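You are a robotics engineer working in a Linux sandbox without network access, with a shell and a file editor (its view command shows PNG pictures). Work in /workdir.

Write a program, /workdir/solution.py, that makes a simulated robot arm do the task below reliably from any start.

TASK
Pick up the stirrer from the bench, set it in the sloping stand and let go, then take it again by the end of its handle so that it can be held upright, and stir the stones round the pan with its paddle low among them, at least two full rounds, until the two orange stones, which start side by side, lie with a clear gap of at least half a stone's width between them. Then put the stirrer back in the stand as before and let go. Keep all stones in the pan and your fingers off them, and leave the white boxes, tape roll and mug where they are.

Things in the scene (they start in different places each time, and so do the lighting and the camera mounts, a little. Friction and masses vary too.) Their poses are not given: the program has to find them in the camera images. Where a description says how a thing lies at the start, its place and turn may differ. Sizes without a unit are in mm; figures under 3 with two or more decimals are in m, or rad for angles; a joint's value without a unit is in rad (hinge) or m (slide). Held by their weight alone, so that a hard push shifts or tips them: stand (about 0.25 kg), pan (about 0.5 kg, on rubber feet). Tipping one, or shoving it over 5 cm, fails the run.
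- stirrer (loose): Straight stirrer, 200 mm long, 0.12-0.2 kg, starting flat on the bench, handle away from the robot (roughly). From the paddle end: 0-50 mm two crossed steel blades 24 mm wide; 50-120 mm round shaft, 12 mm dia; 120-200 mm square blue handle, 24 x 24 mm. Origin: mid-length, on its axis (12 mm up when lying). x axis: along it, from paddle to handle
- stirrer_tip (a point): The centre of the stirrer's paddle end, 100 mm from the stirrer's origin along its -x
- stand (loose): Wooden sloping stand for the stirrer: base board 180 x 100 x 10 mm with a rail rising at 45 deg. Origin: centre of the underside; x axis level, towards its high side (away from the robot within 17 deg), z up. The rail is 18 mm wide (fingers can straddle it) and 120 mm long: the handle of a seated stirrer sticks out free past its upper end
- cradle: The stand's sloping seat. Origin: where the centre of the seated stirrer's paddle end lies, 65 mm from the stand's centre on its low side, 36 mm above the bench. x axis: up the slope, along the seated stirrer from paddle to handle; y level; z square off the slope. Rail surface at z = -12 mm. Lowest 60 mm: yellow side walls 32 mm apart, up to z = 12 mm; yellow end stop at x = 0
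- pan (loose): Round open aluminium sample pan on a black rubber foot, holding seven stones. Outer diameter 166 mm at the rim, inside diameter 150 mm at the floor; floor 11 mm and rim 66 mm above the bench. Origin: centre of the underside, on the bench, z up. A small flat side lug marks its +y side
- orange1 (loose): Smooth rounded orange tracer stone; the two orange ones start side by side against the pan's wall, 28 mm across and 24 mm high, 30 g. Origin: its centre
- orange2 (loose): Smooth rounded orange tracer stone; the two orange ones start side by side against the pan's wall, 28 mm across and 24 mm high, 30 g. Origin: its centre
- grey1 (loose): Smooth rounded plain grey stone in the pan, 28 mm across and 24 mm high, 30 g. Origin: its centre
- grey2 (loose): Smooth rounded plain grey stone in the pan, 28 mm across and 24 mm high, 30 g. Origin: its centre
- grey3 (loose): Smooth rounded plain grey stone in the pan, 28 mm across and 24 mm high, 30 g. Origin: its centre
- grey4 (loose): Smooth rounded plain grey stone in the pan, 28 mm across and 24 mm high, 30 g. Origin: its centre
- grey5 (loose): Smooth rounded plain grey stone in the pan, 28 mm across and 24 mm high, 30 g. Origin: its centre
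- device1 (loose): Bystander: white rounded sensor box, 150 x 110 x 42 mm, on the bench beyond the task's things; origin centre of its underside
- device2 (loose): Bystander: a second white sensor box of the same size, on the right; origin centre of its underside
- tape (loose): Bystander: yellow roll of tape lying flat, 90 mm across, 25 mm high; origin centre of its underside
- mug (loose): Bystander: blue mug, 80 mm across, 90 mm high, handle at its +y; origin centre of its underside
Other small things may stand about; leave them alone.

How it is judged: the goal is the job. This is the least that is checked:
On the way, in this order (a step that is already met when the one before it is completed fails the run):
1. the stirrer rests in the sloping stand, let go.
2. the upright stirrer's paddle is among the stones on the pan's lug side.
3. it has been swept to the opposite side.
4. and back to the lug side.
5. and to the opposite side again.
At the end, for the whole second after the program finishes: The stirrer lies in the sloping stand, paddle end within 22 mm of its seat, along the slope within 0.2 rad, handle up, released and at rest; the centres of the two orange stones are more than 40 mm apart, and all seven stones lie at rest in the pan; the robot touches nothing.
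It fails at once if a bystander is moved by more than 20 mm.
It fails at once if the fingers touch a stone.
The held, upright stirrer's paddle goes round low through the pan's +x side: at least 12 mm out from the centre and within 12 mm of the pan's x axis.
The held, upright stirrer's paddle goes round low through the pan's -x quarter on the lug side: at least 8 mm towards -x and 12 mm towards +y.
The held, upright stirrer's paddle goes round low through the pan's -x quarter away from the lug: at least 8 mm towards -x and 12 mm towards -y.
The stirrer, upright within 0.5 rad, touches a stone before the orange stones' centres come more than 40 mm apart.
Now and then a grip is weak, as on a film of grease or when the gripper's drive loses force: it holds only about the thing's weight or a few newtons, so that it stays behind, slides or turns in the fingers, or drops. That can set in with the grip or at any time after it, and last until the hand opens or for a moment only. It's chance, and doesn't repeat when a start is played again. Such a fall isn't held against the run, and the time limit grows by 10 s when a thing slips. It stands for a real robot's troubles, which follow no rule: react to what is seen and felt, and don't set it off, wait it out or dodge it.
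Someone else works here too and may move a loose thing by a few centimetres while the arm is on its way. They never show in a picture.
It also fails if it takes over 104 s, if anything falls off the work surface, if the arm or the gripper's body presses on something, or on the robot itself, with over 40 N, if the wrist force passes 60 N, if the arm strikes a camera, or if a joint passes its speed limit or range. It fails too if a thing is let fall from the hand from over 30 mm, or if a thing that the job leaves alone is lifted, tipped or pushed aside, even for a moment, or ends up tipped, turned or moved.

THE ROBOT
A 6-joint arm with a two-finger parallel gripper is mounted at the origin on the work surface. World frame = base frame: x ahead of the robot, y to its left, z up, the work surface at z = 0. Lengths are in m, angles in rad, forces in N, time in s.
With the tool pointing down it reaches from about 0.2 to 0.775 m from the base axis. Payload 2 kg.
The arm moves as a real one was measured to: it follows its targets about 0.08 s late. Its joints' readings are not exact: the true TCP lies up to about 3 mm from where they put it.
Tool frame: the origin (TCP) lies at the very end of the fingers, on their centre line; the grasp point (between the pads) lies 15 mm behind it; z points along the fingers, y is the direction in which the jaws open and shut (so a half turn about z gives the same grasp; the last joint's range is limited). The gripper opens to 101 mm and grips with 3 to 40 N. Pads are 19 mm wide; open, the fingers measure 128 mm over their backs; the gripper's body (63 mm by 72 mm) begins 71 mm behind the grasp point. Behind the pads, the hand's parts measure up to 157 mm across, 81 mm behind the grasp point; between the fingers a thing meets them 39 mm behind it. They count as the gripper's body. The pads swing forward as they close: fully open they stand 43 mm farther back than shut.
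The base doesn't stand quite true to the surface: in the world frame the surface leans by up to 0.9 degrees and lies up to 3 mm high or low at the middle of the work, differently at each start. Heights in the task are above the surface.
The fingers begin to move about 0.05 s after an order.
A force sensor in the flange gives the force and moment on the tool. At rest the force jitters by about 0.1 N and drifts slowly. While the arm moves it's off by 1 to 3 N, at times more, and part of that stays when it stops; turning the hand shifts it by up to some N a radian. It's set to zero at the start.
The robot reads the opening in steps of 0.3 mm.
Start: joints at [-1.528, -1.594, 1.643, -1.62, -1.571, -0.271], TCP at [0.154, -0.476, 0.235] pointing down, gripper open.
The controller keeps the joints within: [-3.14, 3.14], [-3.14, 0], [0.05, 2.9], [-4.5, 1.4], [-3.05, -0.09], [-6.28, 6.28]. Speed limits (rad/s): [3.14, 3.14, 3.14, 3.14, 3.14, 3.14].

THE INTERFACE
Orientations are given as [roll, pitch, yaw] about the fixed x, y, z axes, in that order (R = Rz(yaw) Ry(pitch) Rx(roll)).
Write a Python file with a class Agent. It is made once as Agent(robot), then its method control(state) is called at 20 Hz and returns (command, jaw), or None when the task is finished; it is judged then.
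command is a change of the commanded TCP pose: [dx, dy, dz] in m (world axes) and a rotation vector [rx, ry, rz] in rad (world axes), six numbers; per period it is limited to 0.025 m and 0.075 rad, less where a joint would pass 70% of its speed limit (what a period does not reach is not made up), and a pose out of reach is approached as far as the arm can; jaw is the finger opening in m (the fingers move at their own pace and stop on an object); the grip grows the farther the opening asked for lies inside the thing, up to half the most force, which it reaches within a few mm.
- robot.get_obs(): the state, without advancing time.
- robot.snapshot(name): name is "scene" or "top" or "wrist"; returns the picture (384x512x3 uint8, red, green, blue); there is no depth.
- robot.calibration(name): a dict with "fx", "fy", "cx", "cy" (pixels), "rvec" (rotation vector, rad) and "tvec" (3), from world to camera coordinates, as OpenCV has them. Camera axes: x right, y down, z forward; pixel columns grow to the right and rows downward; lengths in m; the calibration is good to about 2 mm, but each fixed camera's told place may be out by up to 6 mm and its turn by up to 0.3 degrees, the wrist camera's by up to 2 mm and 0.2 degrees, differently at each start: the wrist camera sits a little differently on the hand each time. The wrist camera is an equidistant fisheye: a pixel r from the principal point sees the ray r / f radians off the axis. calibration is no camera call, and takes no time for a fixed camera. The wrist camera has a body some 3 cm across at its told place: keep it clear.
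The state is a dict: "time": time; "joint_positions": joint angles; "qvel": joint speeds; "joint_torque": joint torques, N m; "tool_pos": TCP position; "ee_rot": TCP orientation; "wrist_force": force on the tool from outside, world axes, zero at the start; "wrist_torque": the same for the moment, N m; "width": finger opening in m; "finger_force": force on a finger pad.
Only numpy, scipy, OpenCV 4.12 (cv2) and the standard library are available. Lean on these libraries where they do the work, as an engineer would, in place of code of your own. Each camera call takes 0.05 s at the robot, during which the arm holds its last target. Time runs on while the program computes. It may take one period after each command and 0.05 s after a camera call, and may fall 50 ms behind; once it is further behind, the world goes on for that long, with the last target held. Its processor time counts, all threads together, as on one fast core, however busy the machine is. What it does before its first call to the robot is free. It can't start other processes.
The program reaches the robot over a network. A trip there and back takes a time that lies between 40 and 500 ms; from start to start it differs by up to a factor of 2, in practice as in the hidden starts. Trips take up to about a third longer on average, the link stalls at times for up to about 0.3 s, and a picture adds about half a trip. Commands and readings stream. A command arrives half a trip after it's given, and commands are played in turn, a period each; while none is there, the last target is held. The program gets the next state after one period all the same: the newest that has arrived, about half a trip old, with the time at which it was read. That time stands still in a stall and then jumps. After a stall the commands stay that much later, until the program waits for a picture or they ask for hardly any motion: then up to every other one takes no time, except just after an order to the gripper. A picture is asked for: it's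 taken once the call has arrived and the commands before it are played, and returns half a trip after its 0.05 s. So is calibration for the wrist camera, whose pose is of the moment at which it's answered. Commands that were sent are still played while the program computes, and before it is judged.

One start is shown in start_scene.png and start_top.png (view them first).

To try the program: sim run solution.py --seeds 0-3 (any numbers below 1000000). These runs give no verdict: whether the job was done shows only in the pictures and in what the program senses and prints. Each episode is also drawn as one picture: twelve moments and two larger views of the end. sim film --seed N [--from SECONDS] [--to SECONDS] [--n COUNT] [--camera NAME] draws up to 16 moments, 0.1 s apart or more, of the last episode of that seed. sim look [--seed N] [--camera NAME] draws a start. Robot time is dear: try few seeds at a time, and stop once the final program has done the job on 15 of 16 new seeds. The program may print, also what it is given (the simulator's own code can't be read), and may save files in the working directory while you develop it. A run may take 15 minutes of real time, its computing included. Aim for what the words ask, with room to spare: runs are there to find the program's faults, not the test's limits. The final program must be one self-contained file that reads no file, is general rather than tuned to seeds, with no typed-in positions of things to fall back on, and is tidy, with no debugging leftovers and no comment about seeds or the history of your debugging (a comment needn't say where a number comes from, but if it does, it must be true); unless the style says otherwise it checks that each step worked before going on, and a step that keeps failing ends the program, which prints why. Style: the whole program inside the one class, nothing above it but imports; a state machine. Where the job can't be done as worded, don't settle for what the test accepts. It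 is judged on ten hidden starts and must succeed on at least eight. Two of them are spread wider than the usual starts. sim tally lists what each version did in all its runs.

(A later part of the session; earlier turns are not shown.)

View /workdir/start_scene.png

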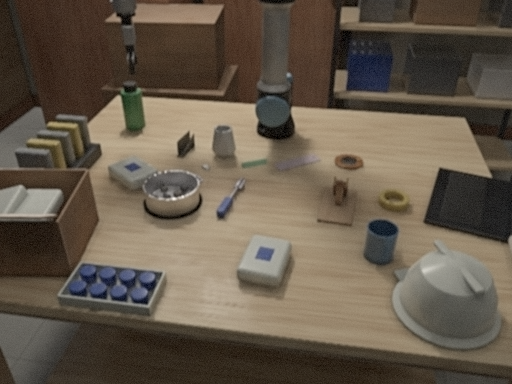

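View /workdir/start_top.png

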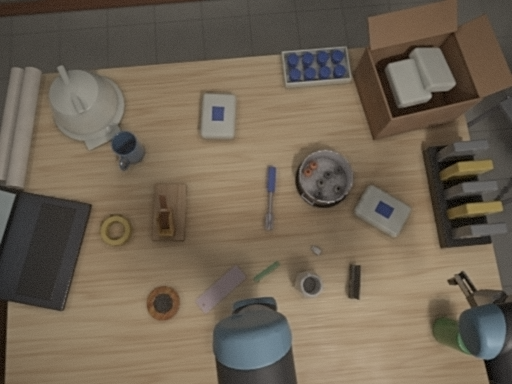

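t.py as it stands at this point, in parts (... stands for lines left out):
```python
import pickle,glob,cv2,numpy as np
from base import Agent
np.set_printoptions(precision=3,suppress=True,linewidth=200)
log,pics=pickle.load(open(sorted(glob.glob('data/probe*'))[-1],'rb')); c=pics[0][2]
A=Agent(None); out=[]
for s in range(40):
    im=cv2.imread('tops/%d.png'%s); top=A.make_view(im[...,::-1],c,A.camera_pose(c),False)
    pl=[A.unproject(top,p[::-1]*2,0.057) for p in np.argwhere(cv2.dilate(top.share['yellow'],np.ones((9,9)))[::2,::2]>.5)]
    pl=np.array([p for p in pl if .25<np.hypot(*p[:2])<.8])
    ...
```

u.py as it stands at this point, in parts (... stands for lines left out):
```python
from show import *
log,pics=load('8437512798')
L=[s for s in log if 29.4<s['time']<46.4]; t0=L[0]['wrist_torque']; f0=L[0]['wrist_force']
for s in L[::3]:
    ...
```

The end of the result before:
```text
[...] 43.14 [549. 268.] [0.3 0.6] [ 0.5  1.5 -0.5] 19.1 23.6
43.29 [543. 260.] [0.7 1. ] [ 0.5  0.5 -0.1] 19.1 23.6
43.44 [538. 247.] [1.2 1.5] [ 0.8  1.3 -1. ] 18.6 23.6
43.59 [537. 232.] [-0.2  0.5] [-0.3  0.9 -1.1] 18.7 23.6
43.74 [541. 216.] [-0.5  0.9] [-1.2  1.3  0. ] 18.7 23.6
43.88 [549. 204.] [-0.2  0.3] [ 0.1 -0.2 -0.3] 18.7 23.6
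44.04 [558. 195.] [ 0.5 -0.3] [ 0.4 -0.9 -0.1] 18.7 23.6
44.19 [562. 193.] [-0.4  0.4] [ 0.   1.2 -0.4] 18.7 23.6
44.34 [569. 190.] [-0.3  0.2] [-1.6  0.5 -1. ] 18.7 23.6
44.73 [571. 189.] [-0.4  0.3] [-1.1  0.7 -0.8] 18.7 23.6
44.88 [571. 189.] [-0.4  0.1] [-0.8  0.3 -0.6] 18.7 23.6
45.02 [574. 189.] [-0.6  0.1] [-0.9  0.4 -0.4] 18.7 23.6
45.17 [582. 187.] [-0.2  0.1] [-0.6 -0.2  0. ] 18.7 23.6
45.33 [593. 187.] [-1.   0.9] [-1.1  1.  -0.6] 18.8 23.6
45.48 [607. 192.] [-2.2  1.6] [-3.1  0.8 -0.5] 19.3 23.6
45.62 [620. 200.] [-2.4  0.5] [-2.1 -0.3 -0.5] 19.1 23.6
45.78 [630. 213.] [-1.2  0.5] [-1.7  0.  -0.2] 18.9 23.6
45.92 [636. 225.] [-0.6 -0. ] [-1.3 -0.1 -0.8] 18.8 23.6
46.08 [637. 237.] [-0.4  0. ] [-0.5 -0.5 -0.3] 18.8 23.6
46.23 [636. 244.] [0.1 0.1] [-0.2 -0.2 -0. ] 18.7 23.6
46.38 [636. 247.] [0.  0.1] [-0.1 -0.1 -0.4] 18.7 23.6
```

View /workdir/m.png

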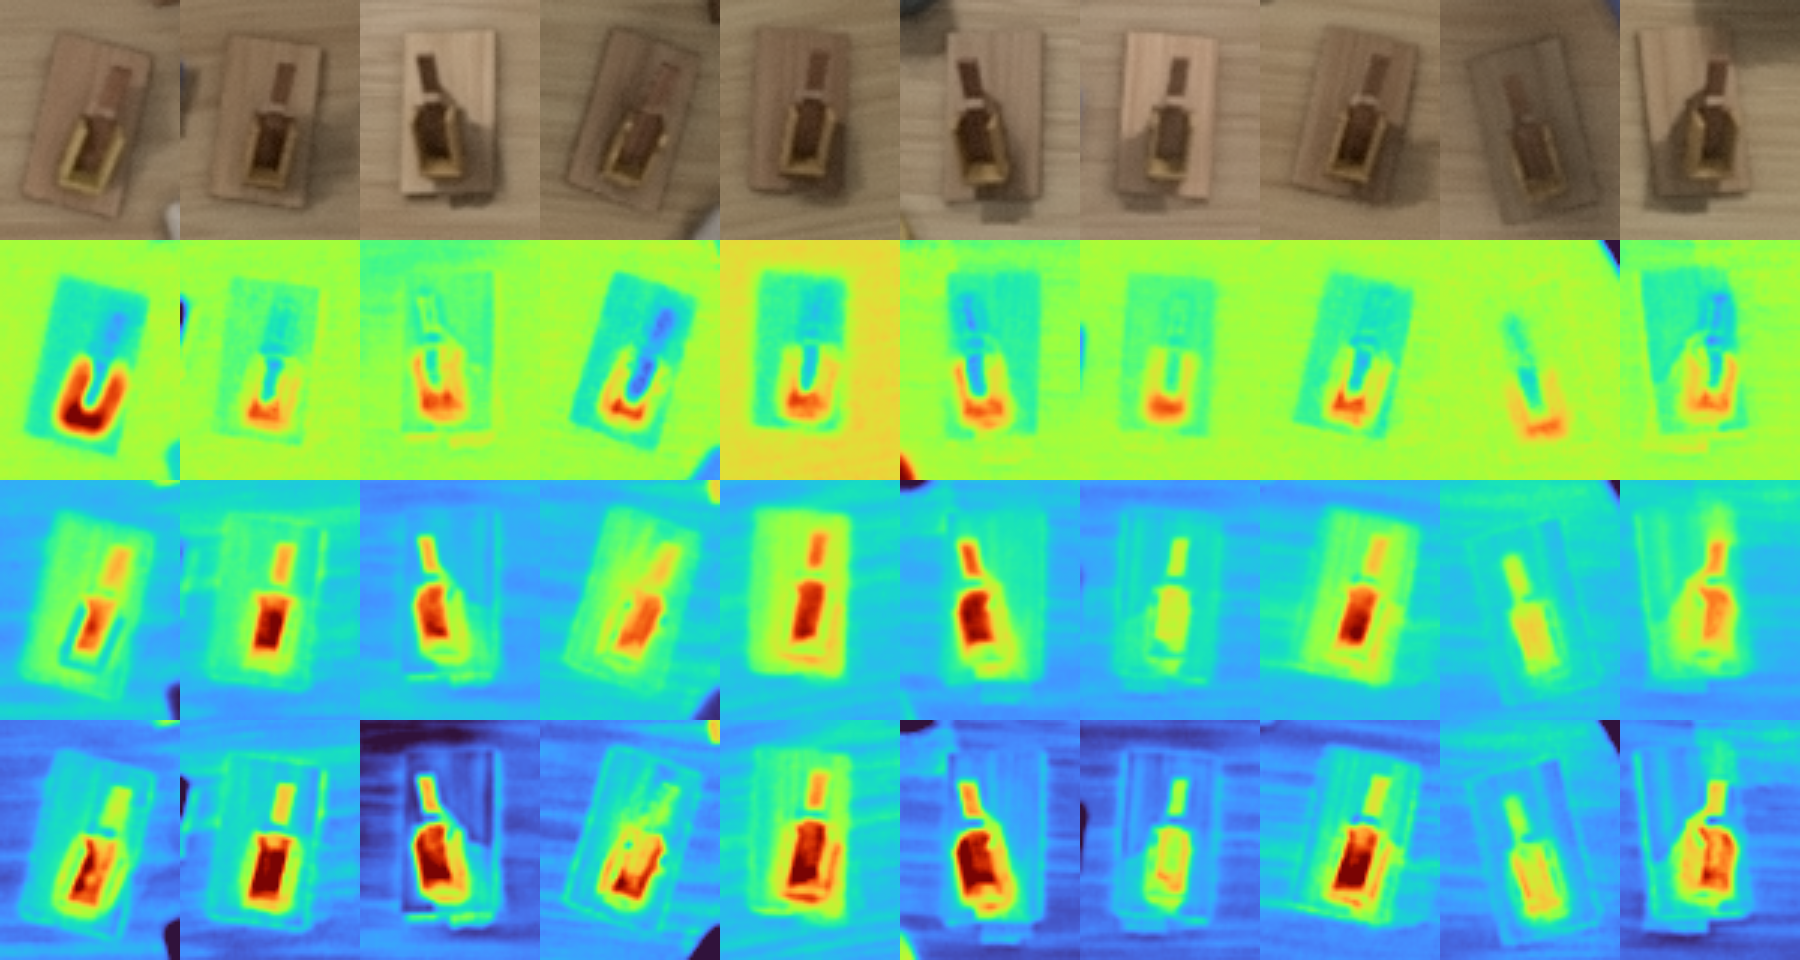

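```bash
cd /workdir; cat > solution.py <<'E'
import itertools
from collections import Counter
from types import SimpleNamespace

import cv2
import numpy as np
from scipy import ndimage
from scipy.cluster.vq import kmeans2
from scipy.optimize import least_squares
from scipy.spatial.transform import Rotation


class Agent:
    """Stirs the stones in the pan, regrasping the stirrer in its sloping stand.

    A state machine: each state_* method is a generator that yields one command per control
    period and returns the next state. The usual course is
        survey, inspect, take, seat, inspect, take, enter_pan, stir (with part), seat, inspect.
    A grip that slips leads to regrip, a dropped stirrer to look_around.
    The hand works with its camera on the paddle's side, so that the held stirrer and its goal
    show in the same picture. Poses are 4x4 matrices.
    """

    # Places on the stirrer, from its paddle end, and angles between the fingers and its axis.
    HANDLE_MIDDLE, SIDE_PLACE, END_PLACE = 0.160, 0.131, 0.178
    SIDE_ANGLE, END_ANGLE = 1.1, 0.5
    JAW_WIDE, JAW_NARROW, JAW_SHUT = 0.050, 0.040, 0.008
    FIRM_FORCE = 12.0

    PAN_FLOOR, PAN_RIM, STONE_TOP, LUG_RADIUS = 0.011, 0.066, 0.035, 0.105
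    STIR_RADIUS, INNER_RADIUS, PART_RADIUS = 0.039, 0.033, 0.043
    STIR_HEIGHT = PAN_FLOOR + 0.006
    FULL_SWEEP = 3 * 2 * np.pi
    PARTED = 0.052  # distance wanted between the orange stones' centres
    LAST_STIR_TIME = 90.0

    # Per colour: the range of its contrast, a full difference in it, and the least edge step.
    COLOURS = dict(blue=(0.25, 0.5, 0.25, 0.08), steel=(0.06, 0.18, 0.12, 0.03),
                   yellow=(-0.1, 0.15, 0.1, 0.03), brown=(-0.02, 0.28, 0.07, 0.015))

    class Failure(Exception):
        """The job can't go on."""

    class Dropped(Exception):
        """The stirrer has left the fingers."""

    class Slipping(Exception):
        """The stirrer is still in the fingers, but the grip is weak or has shifted."""

    def __init__(self, robot):
        cv2.setNumThreads(1)
        self.robot = robot
        self.build_models()
        self.obs = self.target = self.home = self.mount = self.lens = None
        self.jaw = self.JAW_NARROW
        self.stand = self.pan = self.stirrer = self.first_spot = None
        self.held = self.gripped = None  # the stirrer in the tool frame: now, and when it was taken
        self.watch_force = False
        self.oranges = None  # their last seen places relative to the pan's centre
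        self.rest_moment = np.zeros(3)
        self.swept = 0.0
        self.was_seated = self.stirred = False
        self.visits = Counter()
        self.machine = self.run()

    def control(self, state):
        self.obs = state
        return next(self.machine, None)

    def run(self):
        self.target = self.home = self.tool()
        self.lens = self.robot.calibration("wrist")
        self.mount = np.linalg.inv(self.home) @ self.camera_pose(self.lens)
        state = self.state_survey
        try:
            while state:
                name = state.__name__.removeprefix("state_")
                self.visits[name] += 1
                if self.visits[name] > dict(stir=40, inspect=14, take=10).get(name, 7):
                    raise self.Failure(f"the step '{name}' keeps failing")
                self.report(name)
                try:
                    state = yield from state()
                except self.Slipping as slip:
                    self.report(f"slip: {slip}")
                    state = self.state_regrip
                except self.Dropped:
                    self.report("the stirrer has left the fingers")
                    state = self.state_look_around
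        except self.Failure as failure:
            self.report(f"giving up: {failure}")

    def report(self, text):
        print(f"{self.obs['time']:5.1f} s  {text}")

    # ------------------------------------------------------------------ states

    def state_survey(self):
        """Finds the stand, the pan and the stirrer roughly, from above."""
        view = self.top_view()
        self.stand, self.pan = self.spot_stand(view), self.spot_pan(view)
        self.stirrer = self.spot_stirrer([view], heights=[0.012])
        if self.stand is None or self.pan is None or self.stirrer is None:
            self.report("the stand, the pan or the stirrer is not to be seen")
            yield from self.wait(4)
            return self.state_survey
        return self.state_inspect

    def state_look_around(self):
        """Finds a lost stirrer from above, taking the arm out of the picture if need be."""
        yield from self.let_go(self.JAW_WIDE)
        yield from self.rise_to(0.24)
        for position in (None, self.home[:3, 3] + (0.05, 0.05, 0.03)):
            if position is not None:
                yield from self.move(self.pose(position, rise=np.pi))
            self.stirrer = self.spot_stirrer([self.top_view()], heights=[0.012, 0.045, 0.075, 0.11, 0.145])
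            if self.stirrer is not None:
                return self.state_inspect
        raise self.Failure("the stirrer is nowhere to be seen")

    def state_inspect(self):
        """Measures the free stirrer from two sides, and whether it is seated in the stand."""
        middle = self.apply(self.stirrer, (self.HANDLE_MIDDLE, 0, 0))
        above = self.plan_grip(self.level(self.stirrer), 0.15, 1.1 - 0.45 * self.rise_of(self.stirrer), 0)
        above[2, 3] = max(middle[2] + 0.075, self.target[2, 3] - 0.02 if self.first_spot is not None else 0)
        side = np.copysign(0.08, (self.target - above)[:3, 3] @ above[:3, 1] or 1)
        aside = above @ self.pose((-0.01, side, 0))
        aside[2, 3] = max(aside[2, 3], 0.16)
        if not self.reachable(aside):
            aside = aside @ self.pose((0, -2 * side, 0))
        if self.first_spot is None:
            yield from self.rise_to(0.16)
        views = []
        for viewpoint in (aside, above):
            yield from self.move(self.within_reach(viewpoint), arch=0.1)
            views.append(self.wrist_view())
        stirrer = self.measure_stirrer(views)
        if stirrer is None:
            return self.state_look_around
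        self.stirrer = stirrer
        if self.first_spot is None:
            self.first_spot = self.apply(stirrer, (0.06, 0, -0.012))
        self.track_pan(views[1])
        if not self.is_seated():
            self.track_stand(views[0])
        if self.is_seated():
            self.was_seated = True
            self.report("the stirrer lies in the stand")
            if self.stirred:
                if self.swept < self.FULL_SWEEP or not self.are_parted():
                    raise self.Failure("no time left to finish the stirring")
                self.report("done")
                return None
        elif self.is_flat() and self.clearance(self.side_grip(self.SIDE_PLACE)) < 0.004:
            return self.state_make_room
        return self.state_take

    def state_make_room(self):
        """Slides the lying stirrer away from a neighbour that is in the hand's way."""
        grips = [self.plan_grip(self.level(self.stirrer), place, angle, 0.005)
                 for place, angle in ((0.187, 1.1), (0.187, 1.5), (0.02, 1.6), (0.02, 1.9))]
        grip = max(grips, key=lambda T: min(self.clearance(T), 0.012))
        wanted = self.side_grip(self.SIDE_PLACE)
        shifts = [self.pose(offset * wanted[:3, 1]) for offset in (0.02, -0.02, 0.035, -0.035, 0.05, -0.05)]
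        shift = max(shifts, key=lambda T: min(self.clearance(T @ wanted), 0.014))
        self.jaw = self.JAW_NARROW
        yield from self.move(self.raised(grip, 0.07), settle=False)
        yield from self.move(self.raised(grip, 0.028), speed=0.06, force_limit=8, settle=False)
        if (yield from self.move(grip, speed=0.03, force_limit=6)):
            yield from self.set_jaw(self.JAW_SHUT)
            yield from self.move(shift @ self.raised(grip, 0.002), speed=0.05, force_limit=10)
            self.stirrer = shift @ self.stirrer
            yield from self.set_jaw(self.JAW_NARROW)
        yield from self.rise_to(0.10)
        return self.state_inspect

    def state_take(self):
        """Grips the stirrer (in the stand by its end, elsewhere near its middle) and lifts it."""
        seated = self.is_seated()
        if seated:
            grip = self.end_grip(self.squared(self.stirrer))
        elif self.is_flat():
            grip = self.side_grip(self.SIDE_PLACE)
        else:
            grips = [self.side_grip(place) for place in (0.14, 0.155, 0.17, 0.185)]
            grip = max(grips, key=lambda T: min(self.clearance(T), 0.008))
        self.jaw = self.JAW_NARROW if self.is_flat() else self.JAW_WIDE
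        opening = self.jaw
        hover = self.pose(0.032 * self.level(self.stirrer)[:3, 2]) @ grip
        yield from self.move(hover)
        seen, fit = self.refine(self.handle_model, [self.wrist_view()], self.stirrer,
                                (0.005, 0.005, 0.001, 0.001, 0.001, 0.001))
        offset = self.pose(seen[:3, 3] - self.stirrer[:3, 3])
        if fit < 0.5 or np.linalg.norm(offset[:3, 3]) > 0.005:
            self.report("the stirrer is not where it was")
            yield from self.rise_to(hover[2, 3] + 0.07)
            return self.state_inspect
        grip, self.stirrer = offset @ grip, offset @ self.stirrer
        if (yield from self.move(grip, speed=0.035, force_limit=7)) and (yield from self.close_on_stirrer(opening)):
            try:
                yield from self.move(self.pose(0.04 * self.level(self.stirrer)[:3, 2]) @ grip if seated
                                     else self.raised(grip, 0.03))
                self.check_hold()
            except self.Slipping as slip:
                self.report(f"slip: {slip}; putting the stirrer back")
                self.watch_force = False
                yield from self.move(self.raised(grip, 0.002), speed=0.05, force_limit=8)
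            else:
                return self.state_enter_pan if seated else self.state_seat
        yield from self.let_go(opening)
        yield from self.move(hover, settle=False)
        yield from self.rise_to(hover[2, 3] + 0.06)
        return self.state_inspect

    def state_seat(self):
        """Lays the held stirrer in the stand and lets go."""
        def in_cradle(along, off):
            return self.stand @ self.cradle @ self.pose((along, 0, off), rise=-0.03)

        if not self.reachable(in_cradle(0.008, 0.004) @ np.linalg.inv(self.held), spare=0.008):
            raise self.Slipping("the stand is out of reach with this grip")
        yield from self.lift_clear()
        inward = np.sign(self.pan[1, 3] - self.stand[1, 3])
        aside = self.pose(self.stand[:3, :3] @ (-0.05, 0.08 * inward, 0.07))
        yield from self.carry(aside @ in_cradle(0, 0))
        first = self.check_hold()
        if not self.track_stand(first):
            yield from self.find_again()
            return self.state_seat
        yield from self.carry(in_cradle(-0.005, 0.042), arch=0.15)
        second, before = self.check_hold(update=False), self.stand
        if not self.track_stand(second) or np.linalg.norm((self.stand - before)[:3, 3]) > 0.009:
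            self.report("the stand is not where it was")
            return self.state_seat
        self.stand, _ = self.refine(self.stand_model, [first, second], before,
                                    self.stand_model["spread"], reaches=(5, 3))
        yield from self.carry(in_cradle(0.008, 0.031), settle=False)
        free = yield from self.carry(in_cradle(0.008, 0.004), speed=0.03, force_limit=6)
        if not free and np.linalg.norm((self.tool() @ self.held - in_cradle(0.008, 0.004))[:3, 3]) > 0.01:
            self.report("the paddle met the stand too early")
            yield from self.carry(in_cradle(0.008, 0.04))
            return self.state_seat
        self.stirrer = in_cradle(0, 0)
        yield from self.let_go(self.JAW_WIDE)
        yield from self.move(self.pose(0.045 * self.stirrer[:3, 2] + (0, 0, 0.02)) @ self.target, settle=False)
        return self.state_inspect

    def state_enter_pan(self):
        """Turns the stirrer upright and lowers its paddle into a gap between the stones."""
        def upright(x, y, z):
            return self.pose(self.pan[:3, 3] + (x, y, z), self.pan_bearing(), np.pi / 2)

        tip = self.apply(self.target, self.held[:3, 3])
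        yield from self.carry(self.pose((*tip[:2], max(tip[2], 0.125)), self.yaw_of(self.target),
                                        max(self.rise_of(self.target @ self.held), 1.1)), settle=False)
        inward = np.sign(self.stand[1, 3] - self.pan[1, 3])
        yield from self.carry(upright(*self.apply(self.pose(yaw=self.pan_bearing()), (0.03, 0.115 * inward, 0.11))))
        view = self.check_hold()
        if not self.track_pan(view):
            yield from self.find_again()
            return self.state_enter_pan
        self.track_oranges(view)
        gap, before = self.find_gap(view), self.pan
        yield from self.carry(upright(*gap, self.PAN_RIM + 0.012), arch=0.1)
        view = self.check_hold(update=False)
        if not self.track_pan(view) or np.linalg.norm((self.pan - before)[:3, 3]) > 0.008:
            self.report("the pan is not where it was")
            return self.state_enter_pan
        yield from self.carry(upright(*gap, self.STONE_TOP + 0.005))
        self.rest_moment = self.contact_moment()
        for height, speed in ((self.STONE_TOP - 0.006, 0.012), (self.STIR_HEIGHT, 0.02)):
            if not (yield from self.carry(upright(*gap, height), speed=speed, force_limit=4, settle=False)):
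                self.report("the paddle came down on a stone")
                return self.state_enter_pan
        # An interrupted round doesn't count.
        self.swept = max(min(self.swept, self.FULL_SWEEP) - 2 * np.pi, 0.0)
        return self.state_stir

    def state_stir(self):
        """Checks the grip, the pan and the orange stones, and stirs on by part of a round."""
        yield from self.look_into_pan()
        if self.swept >= self.FULL_SWEEP and self.are_parted() or self.obs["time"] > self.LAST_STIR_TIME:
            return self.state_leave_pan
        if self.oranges is not None and not self.are_parted():
            ahead = (self.orange_bearing() - self.paddle_polar()[1] + 0.3) % (2 * np.pi) - 0.3
            if ahead < 2.8:
                blade = self.orange_bearing() + 0.35 - self.pan_bearing()
                yaw = (blade + np.pi / 4) % (np.pi / 2) - np.pi / 4 - 0.35
                yield from self.sweep(self.INNER_RADIUS, ahead, self.pan_bearing() + yaw)
                return self.state_part
            yield from self.sweep(self.INNER_RADIUS, min(ahead - 1, 2.4), self.pan_bearing())
        else:
            yield from self.sweep(self.STIR_RADIUS, 2.4, self.pan_bearing())
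        return self.state_stir

    def state_part(self):
        """Puts one blade between the orange stones and carries the leading one on round the wall."""
        yield from self.look_into_pan()
        _, angle, _, yaw, _ = self.paddle_polar()
        ahead = (self.orange_bearing() - angle + np.pi) % (2 * np.pi) - np.pi
        outermost = np.linalg.norm(self.oranges, axis=1).max()
        radius = min(self.PART_RADIUS, outermost + 0.004)
        yield from self.sweep(radius, np.clip(ahead, -0.6, 0.6), yaw)
        yield from self.sweep(radius + 0.001, 0.8, yaw + 0.8)
        yield from self.sweep(self.INNER_RADIUS, 0.0, yaw + 0.8)
        self.oranges = None
        return self.state_stir

    def state_leave_pan(self):
        """Lifts the paddle out and checks the result with the whole pan in view."""
        yield from self.lift_clear()
        inward = np.sign(self.stand[1, 3] - self.pan[1, 3])
        beside = self.pose(self.pan[:3, 3], self.pan_bearing()) @ self.pose((0.03, 0.115 * inward, 0.11), rise=np.pi / 2)
        yield from self.carry(beside)
        view = self.check_hold()
        if self.track_pan(view):
            self.track_oranges(view)
        self.report(f"{self.swept / (2 * np.pi):.1f} rounds stirred")
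        if not self.are_parted() and self.obs["time"] < self.LAST_STIR_TIME - 12:
            return self.state_enter_pan
        self.stirred = True
        return self.state_seat

    def state_regrip(self):
        """Stands a slipping stirrer on its paddle end, in the pan or on the bench, and grips it afresh."""
        self.watch_force = False
        yield from self.settle()
        self.measure_hold(self.wrist_view())
        tip = self.apply(self.target, self.held[:3, 3])
        in_pan = self.is_over_pan(0.075) and tip[2] < self.pan[2, 3] + self.STONE_TOP - 0.004
        yaw = self.yaw_of(self.target)
        if in_pan:
            foot = np.r_[tip[:2], self.pan[2, 3] + self.PAN_FLOOR]
            heights = [max(tip[2] - foot[2], 0.002)] * 2
        else:
            foot = (self.first_spot + (self.pan[:3, 3] + self.stand[:3, 3]) / 2) / 2
            yaw, heights = np.arctan2(foot[1], foot[0]), [0.09, 0.025, 0.008]
            yield from self.lift_clear()
        for height in heights:
            yield from self.carry(self.pose(foot + (0, 0, height), yaw, np.pi / 2), force_limit=15)
            self.measure_hold(self.wrist_view())
        self.stirrer = self.pose(foot, yaw, np.pi / 2)
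        yield from self.carry(self.raised(self.stirrer, -0.001), speed=0.008, force_limit=3)
        yield from self.let_go(0.032)
        angle = self.rise_of(np.linalg.inv(self.seated_pose()) @ self.end_grip(self.seated_pose())) - np.pi / 2
        yield from self.move(self.stirrer @ self.grip(self.END_PLACE, angle, 0.015), about=(0, 0, -0.015))
        if not (yield from self.close_on_stirrer(0.032)):
            raise self.Dropped
        if in_pan:
            self.swept = max(self.swept - 2.4, 0.0)
            return self.state_stir
        return self.state_enter_pan if self.was_seated and not self.stirred else self.state_seat

    # ------------------------------------------------------------------ gripping

    def grip(self, place, angle, depth):
        """Tool pose in the stirrer's frame: the fingers meet its axis at place, at angle to it,
        and their ends reach depth past it."""
        return self.pose((place, 0, 0), rise=np.pi / 2 + angle) @ self.pose((0, 0, depth))

    def plan_grip(self, stirrer, place, angle, depth):
        """The tool pose for a grip, at a wider angle if the arm can't reach the wanted one."""
        for wider in np.arange(angle, 2.2, 0.03):
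            T = stirrer @ self.grip(place, wider, depth)
            if self.reachable(self.raised(T, 0.02)):
                return T
        raise self.Failure("the stirrer is out of reach")

    def side_grip(self, place):
        angle = min(self.SIDE_ANGLE, 2.1 - self.rise_of(self.stirrer))
        return self.plan_grip(self.squared(self.stirrer), place, angle, 0.006)

    def end_grip(self, stirrer):
        return self.plan_grip(stirrer, self.END_PLACE, self.END_ANGLE, 0.015)

    def level(self, stirrer):
        """The stirrer's pose without any roll about its axis."""
        x, y, z = stirrer[:3, 0]
        if z > 0.97:
            return self.pose(stirrer[:3, 3], self.yaw_of(stirrer), self.rise_of(stirrer))
        return self.pose(stirrer[:3, 3], np.arctan2(y, x), np.arcsin(z))

    def squared(self, stirrer):
        """The pose to grip by: the jaws take out a small roll, the hand follows a larger one."""
        level = self.level(stirrer)
        roll = (self.turn_between(level, stirrer) @ level[:3, 0] + np.pi / 4) % (np.pi / 2) - np.pi / 4
        if abs(roll) > 0.25:
            level[:3, :3] = level[:3, :3] @ Rotation.from_euler("x", np.clip(roll, -0.55, 0.55)).as_matrix()
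        return level

    def clearance(self, T):
        """Least distance between the open hand at T and the pan (with its lug anywhere) or the rail."""
        points = self.apply(T, np.vstack(self.hand_parts(self.JAW_NARROW)))
        x, y, z = (points - self.pan[:3, 3]).T
        to_pan = np.maximum(np.hypot(x, y) - self.LUG_RADIUS, z - self.PAN_RIM)
        x, y, z = self.apply(np.linalg.inv(self.stand), points).T
        to_rail = np.max([np.abs(x + 0.022) - 0.06, np.abs(y) - 0.023, z - 0.115], axis=0)
        return min(to_pan.min(), to_rail.min())

    def close_on_stirrer(self, opening):
        """Closes the fingers on the resting stirrer, again if the grip feels weak."""
        for _ in range(3):
            yield from self.set_jaw(self.JAW_SHUT)
            if not 0.02 < self.obs["width"] < 0.036:
                self.report("the fingers missed the handle")
                return False
            if self.obs["finger_force"] >= self.FIRM_FORCE:
                self.held = np.linalg.inv(self.tool()) @ self.stirrer
                if self.obs["width"] < 0.027:
                    x, _, z = self.held[:3, 3]
                    self.held = self.pose((x, 0, z), rise=np.arctan2(self.held[2, 0], self.held[0, 0]))
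                self.gripped, self.watch_force = self.held, True
                return True
            self.report("slip: the grip feels weak; gripping again")
            yield from self.set_jaw(opening)
        return False

    def let_go(self, opening):
        self.held, self.watch_force = None, False
        yield from self.set_jaw(opening)

    def check_hold(self, update=True):
        """Takes a wrist picture, checks in it that the stirrer hasn't slipped, and returns it."""
        before, view = self.held, self.wrist_view()
        self.measure_hold(view)
        turn = np.linalg.norm(self.turn_between(before, self.held))
        slide = np.subtract(*(self.apply(np.linalg.inv(T), (0, 0, -0.012)) for T in (self.held, self.gripped)))
        if turn > 0.2 or abs(slide[0]) > 0.0045 or abs(slide[2]) > 0.008:
            raise self.Slipping(f"turned by {turn:.2f} rad, slid by {1000 * np.linalg.norm(slide):.0f} mm")
        if not update and turn < 0.07:
            self.held = before
        return view

    def seated_pose(self):
        """The seated stirrer's thin shaft rests on the rail's end, so it slopes a little less."""
        return self.stand @ self.cradle @ self.pose((0, 0, 0.004), rise=-0.08)

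    def is_seated(self):
        T = np.linalg.inv(self.stand @ self.cradle) @ self.stirrer
        return np.linalg.norm(T[:3, 3]) < 0.016 and T[0, 0] > np.cos(0.16)

    def is_flat(self):
        return self.apply(self.stirrer, (self.HANDLE_MIDDLE, 0, 0))[2] < 0.03

    def is_over_pan(self, radius):
        return self.paddle_polar()[0] < radius

    # ------------------------------------------------------------------ stirring

    def pan_bearing(self):
        return np.arctan2(self.pan[1, 3], self.pan[0, 3])

    def orange_bearing(self):
        x, y = self.oranges.mean(0)
        return np.arctan2(y, x)

    def are_parted(self):
        return self.oranges is not None and np.linalg.norm(np.subtract(*self.oranges)) > self.PARTED

    def paddle_polar(self):
        """Radius, angle and height of the paddle end about the pan, and the stirrer's yaw and rise."""
        T = self.target @ self.held
        x, y, z = T[:3, 3] - self.pan[:3, 3]
        return np.array([np.hypot(x, y), np.arctan2(y, x), z, self.yaw_of(T), self.rise_of(T)])

    def contact_moment(self):
        """The wrist moment less that of the tilted hand's and stirrer's weight."""
        return self.obs["wrist_torque"] - 2.1 * np.cross(self.tool()[:3, 2], (0, 0, -1))

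    def look_into_pan(self):
        yield from self.settle()
        view = self.check_hold()
        if self.track_pan(view):
            self.track_oranges(view)

    def sweep(self, radius, angle, yaw):
        """Takes the upright paddle on round the pan by angle, giving way to stones that jam."""
        start = self.paddle_polar()
        end = np.array([radius, start[1] + angle, self.STIR_HEIGHT, yaw, np.pi / 2])
        give = 0.0

        def path(share):
            nonlocal give
            early = min(share * max(abs(angle), 1), 1)
            r, a, z, heading, rise = start + (end - start) * (early, share, early, share, early)
            moment = self.contact_moment() - self.rest_moment
            outward = (moment[0] * np.sin(a) - moment[1] * np.cos(a)) / 0.37  # lever from flange to paddle
            give = np.clip(0.93 * give + 0.0005 * (outward - np.clip(outward, -1.2, 1.2)), -0.008, 0.004)
            tip = self.pan[:3, 3] + ((r + give) * np.cos(a), (r + give) * np.sin(a), z)
            return self.pose(tip, heading, rise) @ np.linalg.inv(self.held)

        duration = max(abs(angle) / 1.6, abs(yaw - start[3]) / 0.55, abs(radius - start[0]) / 0.03, 0.5)
        if not (yield from self.follow(path, duration, force_limit=18)):
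            raise self.Slipping("the paddle is stuck")
        self.swept += angle

    # ------------------------------------------------------------------ motion

    def tool(self):
        T = self.pose(self.obs["tool_pos"])
        T[:3, :3] = Rotation.from_euler("xyz", self.obs["ee_rot"]).as_matrix()
        return T

    @staticmethod
    def reachable(T, spare=0.027):
        """Whether the arm (UR5e link lengths) stays short of full stretch at a tool pose."""
        wrist = T[:3, 3] - 0.333 * T[:3, 2]
        base = np.arctan2(wrist[1], wrist[0]) - np.arcsin(min(0.1333 / np.hypot(*wrist[:2]), 1))
        side = np.array([-np.sin(base), np.cos(base), 0])
        link = np.cross(T[:3, 2], side)
        span = wrist - 0.0997 * link / np.linalg.norm(link) - 0.1333 * side - (0, 0, 0.1625)
        return np.linalg.norm(span) < 0.8172 - spare

    def within_reach(self, T):
        """A viewpoint, drawn in towards the base as far as the arm needs."""
        for _ in range(30):
            if self.reachable(T, spare=0.015):
                break
            T = self.pose(-0.01 * T[:3, 3] * (1, 1, 0)) @ T
        return T

    def step_to(self, T):
        """One control period; also feels whether the stirrer is still firmly held."""
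        command = np.r_[T[:3, 3] - self.target[:3, 3], self.turn_between(self.target, T)]
        self.target = T
        yield command, self.jaw
        if self.held is not None and self.obs["width"] < 0.016:
            raise self.Dropped
        if self.watch_force and self.obs["finger_force"] < self.FIRM_FORCE:
            raise self.Slipping("the grip has lost force")

    def wait(self, periods):
        for _ in range(periods):
            yield from self.step_to(self.target)

    def settle(self):
        """Waits until the arm is at rest; False if that is short of its target."""
        moving_at = self.obs["time"]
        for _ in range(40):
            yield from self.wait(1)
            tool = self.tool()
            if np.abs(self.obs["qvel"]).max() > 0.06:
                moving_at = self.obs["time"]
            elif (np.linalg.norm((tool - self.target)[:3, 3]) < 0.001
                  and np.linalg.norm(self.turn_between(tool, self.target)) < 0.005):
                return True
            elif self.obs["time"] > moving_at + 0.6:
                break
        self.target = self.tool()
        return False

    def follow(self, path, duration, force_limit):
        """Runs along path(0..1) with a soft start and stop; False if a force stopped it."""
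        rest = np.array(self.obs["wrist_force"])
        count = max(int(np.ceil(duration * 20)), 4)
        pace = np.sin(np.pi * (np.arange(count) + 0.5) / count)
        for share in np.cumsum(pace) / pace.sum():
            yield from self.step_to(path(share))
            if np.linalg.norm(self.obs["wrist_force"] - rest) > force_limit:
                self.report("stopped by a contact")
                yield from self.step_to(self.tool())
                return False
        return True

    def move(self, goal, speed=0.25, force_limit=np.inf, about=(0, 0, 0), arch=0.0, settle=True):
        """Moves the tool to goal; False if a force stopped it. The point about (tool frame) goes
        straight, or in an arch whose height is the given share of the way."""
        def coordinates(T):
            yaw, rise = self.yaw_of(T), self.rise_of(T)
            return np.r_[self.apply(T, about), yaw, rise, self.turn_between(self.pose(yaw=yaw, rise=rise), T)]

        start = coordinates(self.target)
        change = coordinates(goal) - start
        way = np.linalg.norm(change[:3])

        def path(share):
            now = start + share * change
            T = self.pose(now[:3] + (0, 0, arch * way * np.sin(np.pi * share)), *now[3:5])
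            T[:3, :3] = Rotation.from_rotvec(now[5:]).as_matrix() @ T[:3, :3]
            return T @ self.pose(np.negative(about))

        length = max(way, np.linalg.norm((goal - self.target)[:3, 3]))
        tilt = np.linalg.norm(change[4:])
        duration = max(length / speed, np.hypot(change[3] / 0.8, tilt / 0.5), 2.2 * np.sqrt(length + 0.3 * tilt))
        free = yield from self.follow(path, duration, force_limit)
        if free and settle and not (yield from self.settle()):
            free = yield from self.move(goal, speed, force_limit, about, settle=False)
            yield from self.settle()
        return free

    def carry(self, goal, **how):
        """Moves the held stirrer to goal, leading with its paddle end."""
        return (yield from self.move(goal @ np.linalg.inv(self.held), about=self.held[:3, 3], **how))

    def rise_to(self, height):
        if height > self.target[2, 3]:
            yield from self.move(self.within_reach(self.raised(self.target, height - self.target[2, 3])), settle=False)

    def lift_clear(self):
        """Lifts the held stirrer until its paddle end is above the pan's rim and the stand's walls."""
        yield from self.rise_to(self.target[2, 3] + 0.1 - self.apply(self.target, self.held[:3, 3])[2])

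    def find_again(self):
        """Draws the hand back and looks for the stand and the pan from above."""
        yield from self.lift_clear()
        yield from self.carry(self.pose((*0.7 * self.first_spot[:2], 0.16), rise=self.rise_of(self.target @ self.held)))
        view = self.top_view()
        stand, pan = self.spot_stand(view), self.spot_pan(view)
        self.stand = self.stand if stand is None else stand
        self.pan = self.pan if pan is None else pan

    def set_jaw(self, opening):
        """Orders an opening and waits until the fingers have stopped."""
        self.jaw = opening
        yield from self.wait(7)
        width, since = self.obs["width"], self.obs["time"]
        for _ in range(30):
            yield from self.wait(1)
            if abs(self.obs["width"] - opening) < 0.001:
                return
            if abs(self.obs["width"] - width) > 0.0007:
                width, since = self.obs["width"], self.obs["time"]
            elif opening < width and self.obs["finger_force"] > 0.5 and self.obs["time"] > since + 0.2:
                return

    # ------------------------------------------------------------------ finding things

    def top_view(self):
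        calibration = self.robot.calibration("top")
        return self.make_view(self.robot.snapshot("top"), calibration, self.camera_pose(calibration), False)

    def wrist_view(self):
        image = self.robot.snapshot("wrist")
        self.obs = self.robot.get_obs()
        view = self.make_view(image, self.lens, self.tool() @ self.mount, True)
        view.cover = [self.apply(self.tool(), part) for part in self.hand_parts(self.obs["width"])]
        return view

    @staticmethod
    def in_workspace(points):
        points = np.reshape(points, (-1, 3))
        return points[(points[:, 0] > 0.2) & (np.hypot(points[:, 0], points[:, 1]) < 0.85)]

    def spot_stand(self, view):
        model = self.stand_model
        near_yellow = cv2.dilate(view.contrast["yellow"], np.ones((15, 15))) > 0.05
        places = self.in_workspace(self.unproject(view, np.argwhere(near_yellow)[:, ::-1], model["pivot"][2]))
        stand, score = self.search(model, [view], self.candidates(model, places, np.linspace(-0.45, 0.45, 7)))
        return stand if score > 0.3 else None

    def spot_pan(self, view):
        places = self.in_workspace(self.grid(range(200, 850, 8), range(-800, 800, 8), [0]))
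        pan, score = self.search(self.pan_model, [view], self.candidates(self.pan_model, places, [0]))
        return self.refine(self.pan_model, [view], pan, self.pan_model["spread"])[0] if score > 0.4 else None

    def spot_stirrer(self, views, heights):
        """Tries each blue patch of the last view as the handle, at each height, with the paddle end
        resting on the bench or on something low."""
        view, candidates = views[-1], []
        _, _, stats, centres = cv2.connectedComponentsWithStats((view.contrast["blue"] > 0.35).astype(np.uint8))
        centres = centres[1:][stats[1:, cv2.CC_STAT_AREA] > (250 if view.fisheye else 30)]
        for height in heights:
            places = self.in_workspace(self.unproject(view, centres, height))
            rises = {np.arcsin(np.clip((height - end) / self.HANDLE_MIDDLE, -0.4, 1)) for end in (0.014, 0.04, 0.075)}
            candidates.append(self.candidates(self.stirrer_model, places, np.arange(0, 2 * np.pi, 0.08), rises))
        stirrer, score = self.search(self.stirrer_model, views, np.concatenate(candidates))
        return stirrer if score > 0.4 else None

    def measure_stirrer(self, views):
        start = self.spot_stirrer(views, heights=np.arange(0.004, 0.18, 0.01))
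        if start is None:
            return None
        flat = self.apply(start, (self.HANDLE_MIDDLE, 0, 0))[2] < 0.03
        in_pan = np.linalg.norm((start - self.pan)[:2, 3]) < 0.09
        model = self.handle_model if in_pan else self.stirrer_model
        results = []
        for roll in (0,) if flat else (0, -0.5, 0.5):
            rolled = start.copy()
            rolled[:3, :3] = start[:3, :3] @ Rotation.from_euler("x", roll).as_matrix()
            T, fit = self.refine(model, views, rolled, (0.01, 0.01, 0.01, 0.01 if flat else 0.1, 0.15, 0.1),
                                 reaches=(14, 8, 5, 3))
            results.append((T, fit - 0.1 * abs(roll)))
        stirrer, fit = max(results, key=lambda result: result[1])
        return stirrer if fit > 0.4 else None

    def measure_hold(self, view):
        """Measures how the stirrer lies between the pads, and marks it as hiding part of the view."""
        model = self.handle_model if self.is_over_pan(0.1) else self.stirrer_model
        spread, tool = (0.003, 0.001, 0.0015, 0.002, 0.06, 0.002), self.tool()
        T, fit = self.refine(model, [view], tool @ self.held, spread)
        start, _ = self.search(model, [view], tool @ self.possible_holds)
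        other, other_fit = self.refine(model, [view], start, spread)
        if other_fit > fit + 0.15:
            T, fit = other, other_fit
        if fit > 0.25:
            self.held = np.linalg.inv(tool) @ T
        view.cover += [self.apply(tool @ self.held, points) for _, points in self.stirrer_model["parts"]]

    def track(self, model, pose, view, turns):
        """Measures a thing that stands at or within some centimetres of pose; None if it isn't seen."""
        places = self.apply(pose, model["pivot"]) + self.grid(range(-72, 73, 4), range(-72, 73, 4), [0])
        found, _ = self.search(model, [view], self.candidates(model, places, self.yaw_of(pose) + np.array(turns)))
        T, fit = self.refine(model, [view], pose, model["spread"])
        other, other_fit = self.refine(model, [view], found, model["spread"])
        if other_fit > fit + 0.03:
            T, fit = other, other_fit
        return self.pose(T[:3, 3], self.yaw_of(T)) if fit > 0.5 else None

    def track_stand(self, view):
        stand = self.track(self.stand_model, self.stand, view, (-0.24, -0.12, 0, 0.12, 0.24))
        if stand is not None:
            self.stand = stand
        return stand is not None

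    def track_pan(self, view):
        pan = self.track(self.pan_model, self.pan, view, (0,))
        if pan is not None:
            self.pan = pan
        return pan is not None

    def track_oranges(self, view):
        """Notes where the orange stones are, if both show."""
        mask = cv2.morphologyEx((view.contrast["brown"] > 0.38).astype(np.uint8), cv2.MORPH_OPEN, np.ones((3, 3)))
        points = self.unproject(view, np.argwhere(mask)[:, ::-1], self.pan[2, 3] + self.STONE_TOP - 0.011)
        points = points[:, :2] - self.pan[:2, 3]
        points = points[np.linalg.norm(points, axis=1) < 0.078]
        if len(points) < 200:
            return
        first = points[np.linalg.norm(points - points.mean(0), axis=1).argmax()]
        second = points[np.linalg.norm(points - first, axis=1).argmax()]
        centres, labels = kmeans2(points, np.array([first, second]), minit="matrix")
        distance = np.linalg.norm(centres[0] - centres[1])
        if np.bincount(labels).min() > 100 and distance > 0.022:
            self.oranges = centres
            self.report(f"orange stones {1000 * distance:.0f} mm apart")

    def find_gap(self, view):
        """The place in the pan with the plainest floor around it, relative to the pan's centre."""
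        light = np.log(view.light + 0.05)
        clutter = np.minimum(ndimage.gaussian_gradient_magnitude(light, 2.0), 0.08) ** 2
        clutter[view.contrast["brown"] > 0.3] = 0.08 ** 2
        places = self.grid(range(-44, 45, 2), range(-44, 45, 2), [0])
        places = places[np.linalg.norm(places, axis=1) < 0.044]
        column = self.grid(range(-21, 22, 3), range(-21, 22, 3), [24])
        column = column[np.linalg.norm(column[:, :2], axis=1) < 0.022]
        seen = self.sample(clutter, self.project(view, self.pan[:3, 3] + places[:, None] + column), outside=1.0)
        return places[(seen @ (0.026 - np.linalg.norm(column[:, :2], axis=1))).argmin(), :2]

    # ------------------------------------------------------------------ model fitting

    def build_models(self):
        """Each model has convex parts (colour, corners) for the edge fit, and probes
        (colour, points that have it, points that lack it) for the coarse search."""
        grid, ring = self.grid, self.ring
        self.cradle = self.pose((-0.065, 0, 0.036), rise=np.pi / 4)

        def sloped(*coordinates):
            return self.apply(self.cradle, grid(*coordinates))

        wall, rail = (10, 25, 40, 52), (85, 98, 112)
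        self.stand_model = dict(
            pivot=self.apply(self.cradle, (0.03, 0, 0)), spread=(0.01, 0.01, 0.003, 0.001, 0.001, 0.1), least_points=40,
            parts=[("yellow", sloped((-5, 60), (16, 21), (-12, 12))),
                   ("yellow", sloped((-5, 60), (-21, -16), (-12, 12))),
                   ("yellow", sloped((-5, 0), (-21, 21), (-12, 12))),
                   ("brown", sloped((55, 120), (-9, 9), (-20, -12)))],
            probes=[("yellow", sloped(wall, [18], [8]), sloped(wall, [36], [8])),
                    ("yellow", sloped(wall, [-18], [8]), sloped(wall, [-36], [8])),
                    ("yellow", sloped(wall, (-18, 18), [8]), sloped((25, 40), [0], [-12])),
                    ("yellow", sloped([-1], (-16, -8, 8, 16), [4]), sloped([-25], (-16, 16), [12])),
                    ("brown", sloped((20, 35, 50), (-6, 6), [-12]), sloped(wall, (-40, 40), [0])),
                    ("brown", sloped(rail, (0, 5), [-12]), sloped(rail, [24], [-12])),
                    ("brown", sloped(rail, (-5, 0), [-12]), sloped(rail, [-24], [-12]))])
        self.pan_model = dict(
            pivot=np.zeros(3), spread=(0.01, 0.01, 0.004, 0.001, 0.001, 1e-4), least_points=60,
            parts=[("steel", ring(0.083, self.PAN_RIM, 64))],
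            probes=[("steel", inner, outer) for inner, outer in zip(
                np.split(ring(0.072, self.PAN_RIM, 24), 4), np.split(ring(0.096, self.PAN_RIM, 24), 4))])
        # The stirrer's frame has its origin at the paddle end and x towards the handle.
        handle = np.vstack([grid((120, 200), (-9.5, 9.5), (-9.5, 9.5)),
                            grid((122.5, 197.5), (-12, 12), (-9.5, 9.5)),
                            grid((122.5, 197.5), (-9.5, 9.5), (-12, 12))])
        shaft = np.vstack([ring(0.005, x, 12)[:, ::-1] for x in (0.045, 0.125)])
        paddle = np.vstack([grid((0, 50), (-12, 12), (-2, 2)), grid((0, 50), (-2, 2), (-12, 12))])
        self.stirrer_model = dict(
            pivot=np.array([self.HANDLE_MIDDLE, 0, 0]), least_points=20,
            parts=[("blue", handle), ("steel", shaft), ("steel", paddle)],
            probes=[("blue", grid((126, 138, 150), (-6, 6), [0]), grid((126, 138, 150), (-24, 24), [0])),
                    ("blue", grid((170, 182, 194), (-6, 6), [0]), grid((170, 182, 194), (-24, 24), [0])),
                    ("blue", grid((124, 160, 196), [0], [0]), grid((95, 225), [0], [0])),
                    ("steel", grid((8, 24, 40, 65, 90), [0], [0]), grid((10, 40, 80), (-22, 22), [0]))])
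        # Against the pan the steel parts don't show.
        self.handle_model = dict(self.stirrer_model, parts=self.stirrer_model["parts"][:1],
                                 probes=self.stirrer_model["probes"][:3])
        self.possible_holds = np.linalg.inv([
            self.pose((0, 0, off)) @ self.grip(place, angle, 0.012) for place, angle, off in
            itertools.product(np.arange(0.12, 0.206, 0.005), np.arange(-0.6, 1.7, 0.06), (-0.006, 0, 0.006))])

    def hand_parts(self, width):
        """Corners of the gripper's body, fingers and finger links in the tool frame."""
        half = 500 * width
        end = np.sqrt(55 ** 2 - min(half + 3, 54) ** 2) - 55  # the fingers draw back as they open
        parts = [self.grid((-32, 32), (-36, 36), (-86, -130))]
        for side in (-1, 1):
            parts.append(self.grid((-9.5, 9.5), (side * half, side * (half + 12)), (end, end - 30)))
            parts.append(np.vstack([self.grid((-10, 10), (side * half, side * (half + 14)), [end - 30]),
                                    self.grid((-15, 15), [side * (half + 28)], (end - 42, end - 55)),
                                    self.grid((-15, 15), (side * 4, side * 30), [-90])]))
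        return parts

    def make_view(self, image, calibration, camera, fisheye):
        """Colour maps of a picture, taken relative to the bench's wood to cancel the lighting."""
        rgb = cv2.GaussianBlur(image.astype(np.float32), (0, 0), 0.7)
        r, g, b = rgb[::4, ::4].reshape(-1, 3).T
        wood = (g > 60) & (r > g) & (r < 1.35 * g) & (g > 1.1 * b) & (r > 1.25 * b) & (g < 1.6 * b)
        r, g, b = cv2.split(rgb / np.median(np.c_[r, g, b][wood if wood.any() else ...], axis=0))
        light = (r + g + b) / 3
        r, g, b = np.array([r, g, b]) / (cv2.GaussianBlur(light, (0, 0), 1.6) + 0.1)
        contrast = dict(blue=b - g, steel=b - r, yellow=2 * g - r - b, brown=r - g)
        level = {name: (np.clip(contrast[name], low, high) - low) / full
                 for name, (low, high, full, _) in self.COLOURS.items()}
        level["steel"] *= 1 - level["blue"]
        return SimpleNamespace(
            contrast=contrast, level=level, light=light, camera=camera, fisheye=fisheye, cover=[],
            focal=np.array([calibration["fx"], calibration["fy"]]),
            centre=np.array([calibration["cx"], calibration["cy"]]))

    def candidates(self, model, places, yaws, rises=(0.0,)):
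        """Poses with the model's pivot at each place, turned each way."""
        turns = np.tile(np.eye(4), (len(yaws) * len(rises), 1, 1))
        turns[:, :3, :3] = Rotation.from_euler("ZY", [(yaw, -rise) for yaw in yaws for rise in rises]).as_matrix()
        poses = np.tile(turns @ self.pose(-model["pivot"]), (len(places), 1, 1))
        poses[:, :3, 3] += np.repeat(places, len(turns), axis=0)
        return poses

    def search(self, model, views, candidates):
        """The candidate pose whose colours match best, and its score (0 to 1)."""
        if len(candidates) == 0:
            return None, 0.0
        turns, places = candidates[:, :3, :3].transpose(0, 2, 1), candidates[:, None, :3, 3]
        scores = []
        for view, (colour, inside, outside) in itertools.product(views, model["probes"]):
            has, lacks = (self.sample(view.level[colour], self.project(view, points @ turns + places)).mean(1)
                          for points in (inside, outside))
            scores.append(np.clip(has - lacks, 0.08, 1))
        scores = np.exp(np.log(scores).mean(0))
        return candidates[scores.argmax()], scores.max()

    def find_edges(self, model, view, T, reach):
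        """Matches points of the model's outline to colour edges within reach (pixels).
        Returns the points, their normals, the edge pixels, and how many points were tried."""
        shapes = [self.apply(T, points) for _, points in model["parts"]] + view.cover
        corners = [self.project(view, points).astype(np.float32) for points in shapes]
        hulls = [cv2.convexHull(pixels) for pixels in corners]
        steps = np.arange(-reach, reach + 0.1, 0.25)
        matches, tried = [], 0
        for index, (colour, points) in enumerate(model["parts"]):
            order = cv2.convexHull(corners[index], returnPoints=False).ravel()
            spots, ahead = [], []
            for i, j in zip(order, np.roll(order, -1)):
                count = int(np.linalg.norm(corners[index][j] - corners[index][i]) / 4 + 0.7)
                for share in (np.arange(count) + 0.5) / max(count, 1):
                    spots.append(points[i] + share * (points[j] - points[i]))
                    ahead.append(spots[-1] + 0.01 * (points[j] - points[i]))
            spots, ahead = np.reshape(spots, (-1, 3)), np.reshape(ahead, (-1, 3))
            pixels = self.project(view, self.apply(T, spots))
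            normals = (self.project(view, self.apply(T, ahead)) - pixels)[:, ::-1] * (1, -1)
            normals /= np.linalg.norm(normals, axis=1, keepdims=True)
            others = hulls[:index] + hulls[index + 1:]
            clear = np.array([all(cv2.pointPolygonTest(hull, tuple(pixel), True) < -1.5 for hull in others)
                              for pixel in pixels], bool)
            line = pixels[:, None] + steps[:, None] * normals[:, None]
            gap = 1.5 * normals[:, None]
            drop = (self.sample(view.contrast[colour], line - gap, np.nan)
                    - self.sample(view.contrast[colour], line + gap, np.nan))
            clear &= ~np.isnan(drop[:, len(steps) // 2])
            drop = np.nan_to_num(drop) * (self.sample(view.level[colour], line - 1.5 * gap) > 0.25)
            drop *= 1 - 0.3 * (steps / reach) ** 2
            best = drop.argmax(1)
            good = clear & (drop.max(1) > self.COLOURS[colour][3]) & (np.abs(steps[best]) < reach)
            matches.append((spots[good], normals[good], line[np.arange(len(best)), best][good]))
            tried += clear.sum()
        return *(np.vstack(column) for column in zip(*matches)), tried

    def refine(self, model, views, start, spread, reaches=(8, 5, 3)):
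        """Fits the model's outline to the pictures. spread says how far start may be off along
        and about its own axes. Returns the pose and the share of the outline that fits."""
        spread = np.asarray(spread, float)

        def moved(x):
            step = np.eye(4)
            step[:3, :3] = cv2.Rodrigues(x[3:] * spread[3:])[0]
            step[:3, 3] = x[:3] * spread[:3] + model["pivot"] - step[:3, :3] @ model["pivot"]
            return start @ step

        def misses(x, edges):
            T = moved(x)
            return [((self.project(view, self.apply(T, spots)) - pixels) * normals).sum(1)
                    for view, (spots, normals, pixels, _) in zip(views, edges)]

        def residuals(x, edges, scale):
            miss = np.concatenate(misses(x, edges)) / scale
            return np.r_[0.4 * scale * np.sign(miss) * np.sqrt(np.log1p(miss ** 2)), x]

        x = np.zeros(6)
        for reach in reaches:
            edges = [self.find_edges(model, view, moved(x), reach) for view in views]
            x = least_squares(residuals, x, args=(edges, reach / 4), method="lm", ftol=1e-3, max_nfev=80).x
        fit = min((np.abs(miss) < 1.8).sum() / max(found[3], model["least_points"])
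                  for miss, found in zip(misses(x, edges), edges))
        return moved(x), fit

    # ------------------------------------------------------------------ geometry

    @staticmethod
    def pose(position=(0, 0, 0), yaw=0.0, rise=0.0):
        """A pose whose x axis heads along yaw and climbs by rise."""
        T = np.eye(4)
        T[:3, :3] = Rotation.from_euler("ZY", [yaw, -rise]).as_matrix()
        T[:3, 3] = position
        return T

    def raised(self, T, height):
        return self.pose((0, 0, height)) @ T

    @staticmethod
    def apply(T, points):
        return np.asarray(points, float) @ T[:3, :3].T + T[:3, 3]

    @staticmethod
    def yaw_of(T):
        """Heading, taken from the y axis and wrapped so that the last joint stays in range."""
        return (np.arctan2(-T[0, 1], T[1, 1]) + 2.2) % (2 * np.pi) - 2.2

    @staticmethod
    def rise_of(T):
        return (np.arctan2(T[2, 0], T[2, 2]) + np.pi / 2) % (2 * np.pi) - np.pi / 2

    @staticmethod
    def turn_between(A, B):
        return Rotation.from_matrix(B[:3, :3] @ A[:3, :3].T).as_rotvec()

    @staticmethod
    def grid(xs, ys, zs):
        """All combinations of coordinates given in mm, as points in m."""
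        return np.array(list(itertools.product(xs, ys, zs)), float) / 1000

    @staticmethod
    def ring(radius, z, count):
        angles = np.linspace(0, 2 * np.pi, count, endpoint=False)
        return np.c_[radius * np.cos(angles), radius * np.sin(angles), np.full(count, z)]

    @staticmethod
    def camera_pose(calibration):
        T = np.eye(4)
        T[:3, :3] = Rotation.from_rotvec(np.ravel(calibration["rvec"])).as_matrix()
        T[:3, 3] = np.ravel(calibration["tvec"])
        return np.linalg.inv(T)

    @staticmethod
    def project(view, points):
        p = (points - view.camera[:3, 3]) @ view.camera[:3, :3]
        if view.fisheye:
            off_axis = np.hypot(p[..., 0], p[..., 1]) + 1e-12
            scale = np.arctan2(off_axis, p[..., 2]) / off_axis
        else:
            scale = 1 / p[..., 2]
        return p[..., :2] * scale[..., None] * view.focal + view.centre

    @staticmethod
    def unproject(view, pixels, height):
        """The points at the given height that the pixels see."""
        xy = (pixels - view.centre) / view.focal
        if view.fisheye:
            angle = np.linalg.norm(xy, axis=1, keepdims=True) + 1e-12
            xy = xy * np.tan(angle) / angle
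        rays, eye = np.c_[xy, np.ones(len(xy))] @ view.camera[:3, :3].T, view.camera[:3, 3]
        return eye + rays * (height - eye[2]) / rays[:, 2:]

    @staticmethod
    def sample(image, pixels, outside=0.0):
        return ndimage.map_coordinates(image, [pixels[..., 1], pixels[..., 0]], order=1, cval=outside)
E
cat > t.py <<'E'
import pickle,glob,cv2,numpy as np,time
from solution import Agent
from show import load
from draw import overlay
log,pics=pickle.load(open(sorted(glob.glob('data/probe*'))[-1],'rb')); c=pics[0][2]
A=Agent(None); A.obs={'time':0}; out=[]; sc=[]
os_=A.search
def se(*a):
    r=os_(*a); sc.append(r[1]); return r
A.search=se
for s in range(40):
    im=cv2.imread('tops/%d.png'%s); t=time.time(); top=A.make_view(im[...,::-1],c,A.camera_pose(c),False)
    S,P,R=A.spot_stand(top),A.spot_pan(top),A.spot_stirrer([top],[.012])
    for T,col in((S,(0,0,255)),(P,(0,255,0)),(R,(255,0,255))): cv2.circle(im,tuple(A.project(top,T[:3,3]).astype(int).tolist()),3,col,-1)
    out.append(im[90:270,90:430]); print(round(A.rise_of(R),2),end=' ')
print(np.reshape(sc,(-1,3)).T,time.time()-t)
cv2.imwrite('m2.png',np.vstack([np.hstack(out[i:i+5]) for i in range(0,40,5)]))
log,pics=load('8437512798'); O=[]
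for i in (6,7,18,21,30,32):
    p=pics[i]; v=A.make_view(p['im'],p['cal'],p['cam'],True); v.cover=[A.apply(p['tool'],q) for q in A.hand_parts(.024)]
    A.tool=lambda:p['tool']; A.target=p['tool']; A.held=p['held']; A.pan=p['pan']; A.stand=p['stand']; t=time.time(); A.measure_hold(v)
    print(i,A.held[:3,3],np.degrees(A.rise_of(A.held)),time.time()-t,A.track_pan(v),time.time()-t,A.track_stand(v),time.time()-t,A.stand[:3,3]); A.track_oranges(v)
    o=overlay(A,p['im'],v,[(dict(parts=[(0,q) for q in v.cover]),np.eye(4)),(A.pan_model,A.pan),(A.stand_model,A.stand)],2)
    if i in(18,30):
        g=A.find_gap(v); cv2.circle(o,tuple((2*A.project(v,A.pan[:3,3]+(*g,.024))).astype(int).tolist()),20,(0,0,255),2)
    O.append(o[:,250:900])
cv2.imwrite('m.png',np.vstack([np.hstack(O[:3]),np.hstack(O[3:])]))
E
python3 t.py
```

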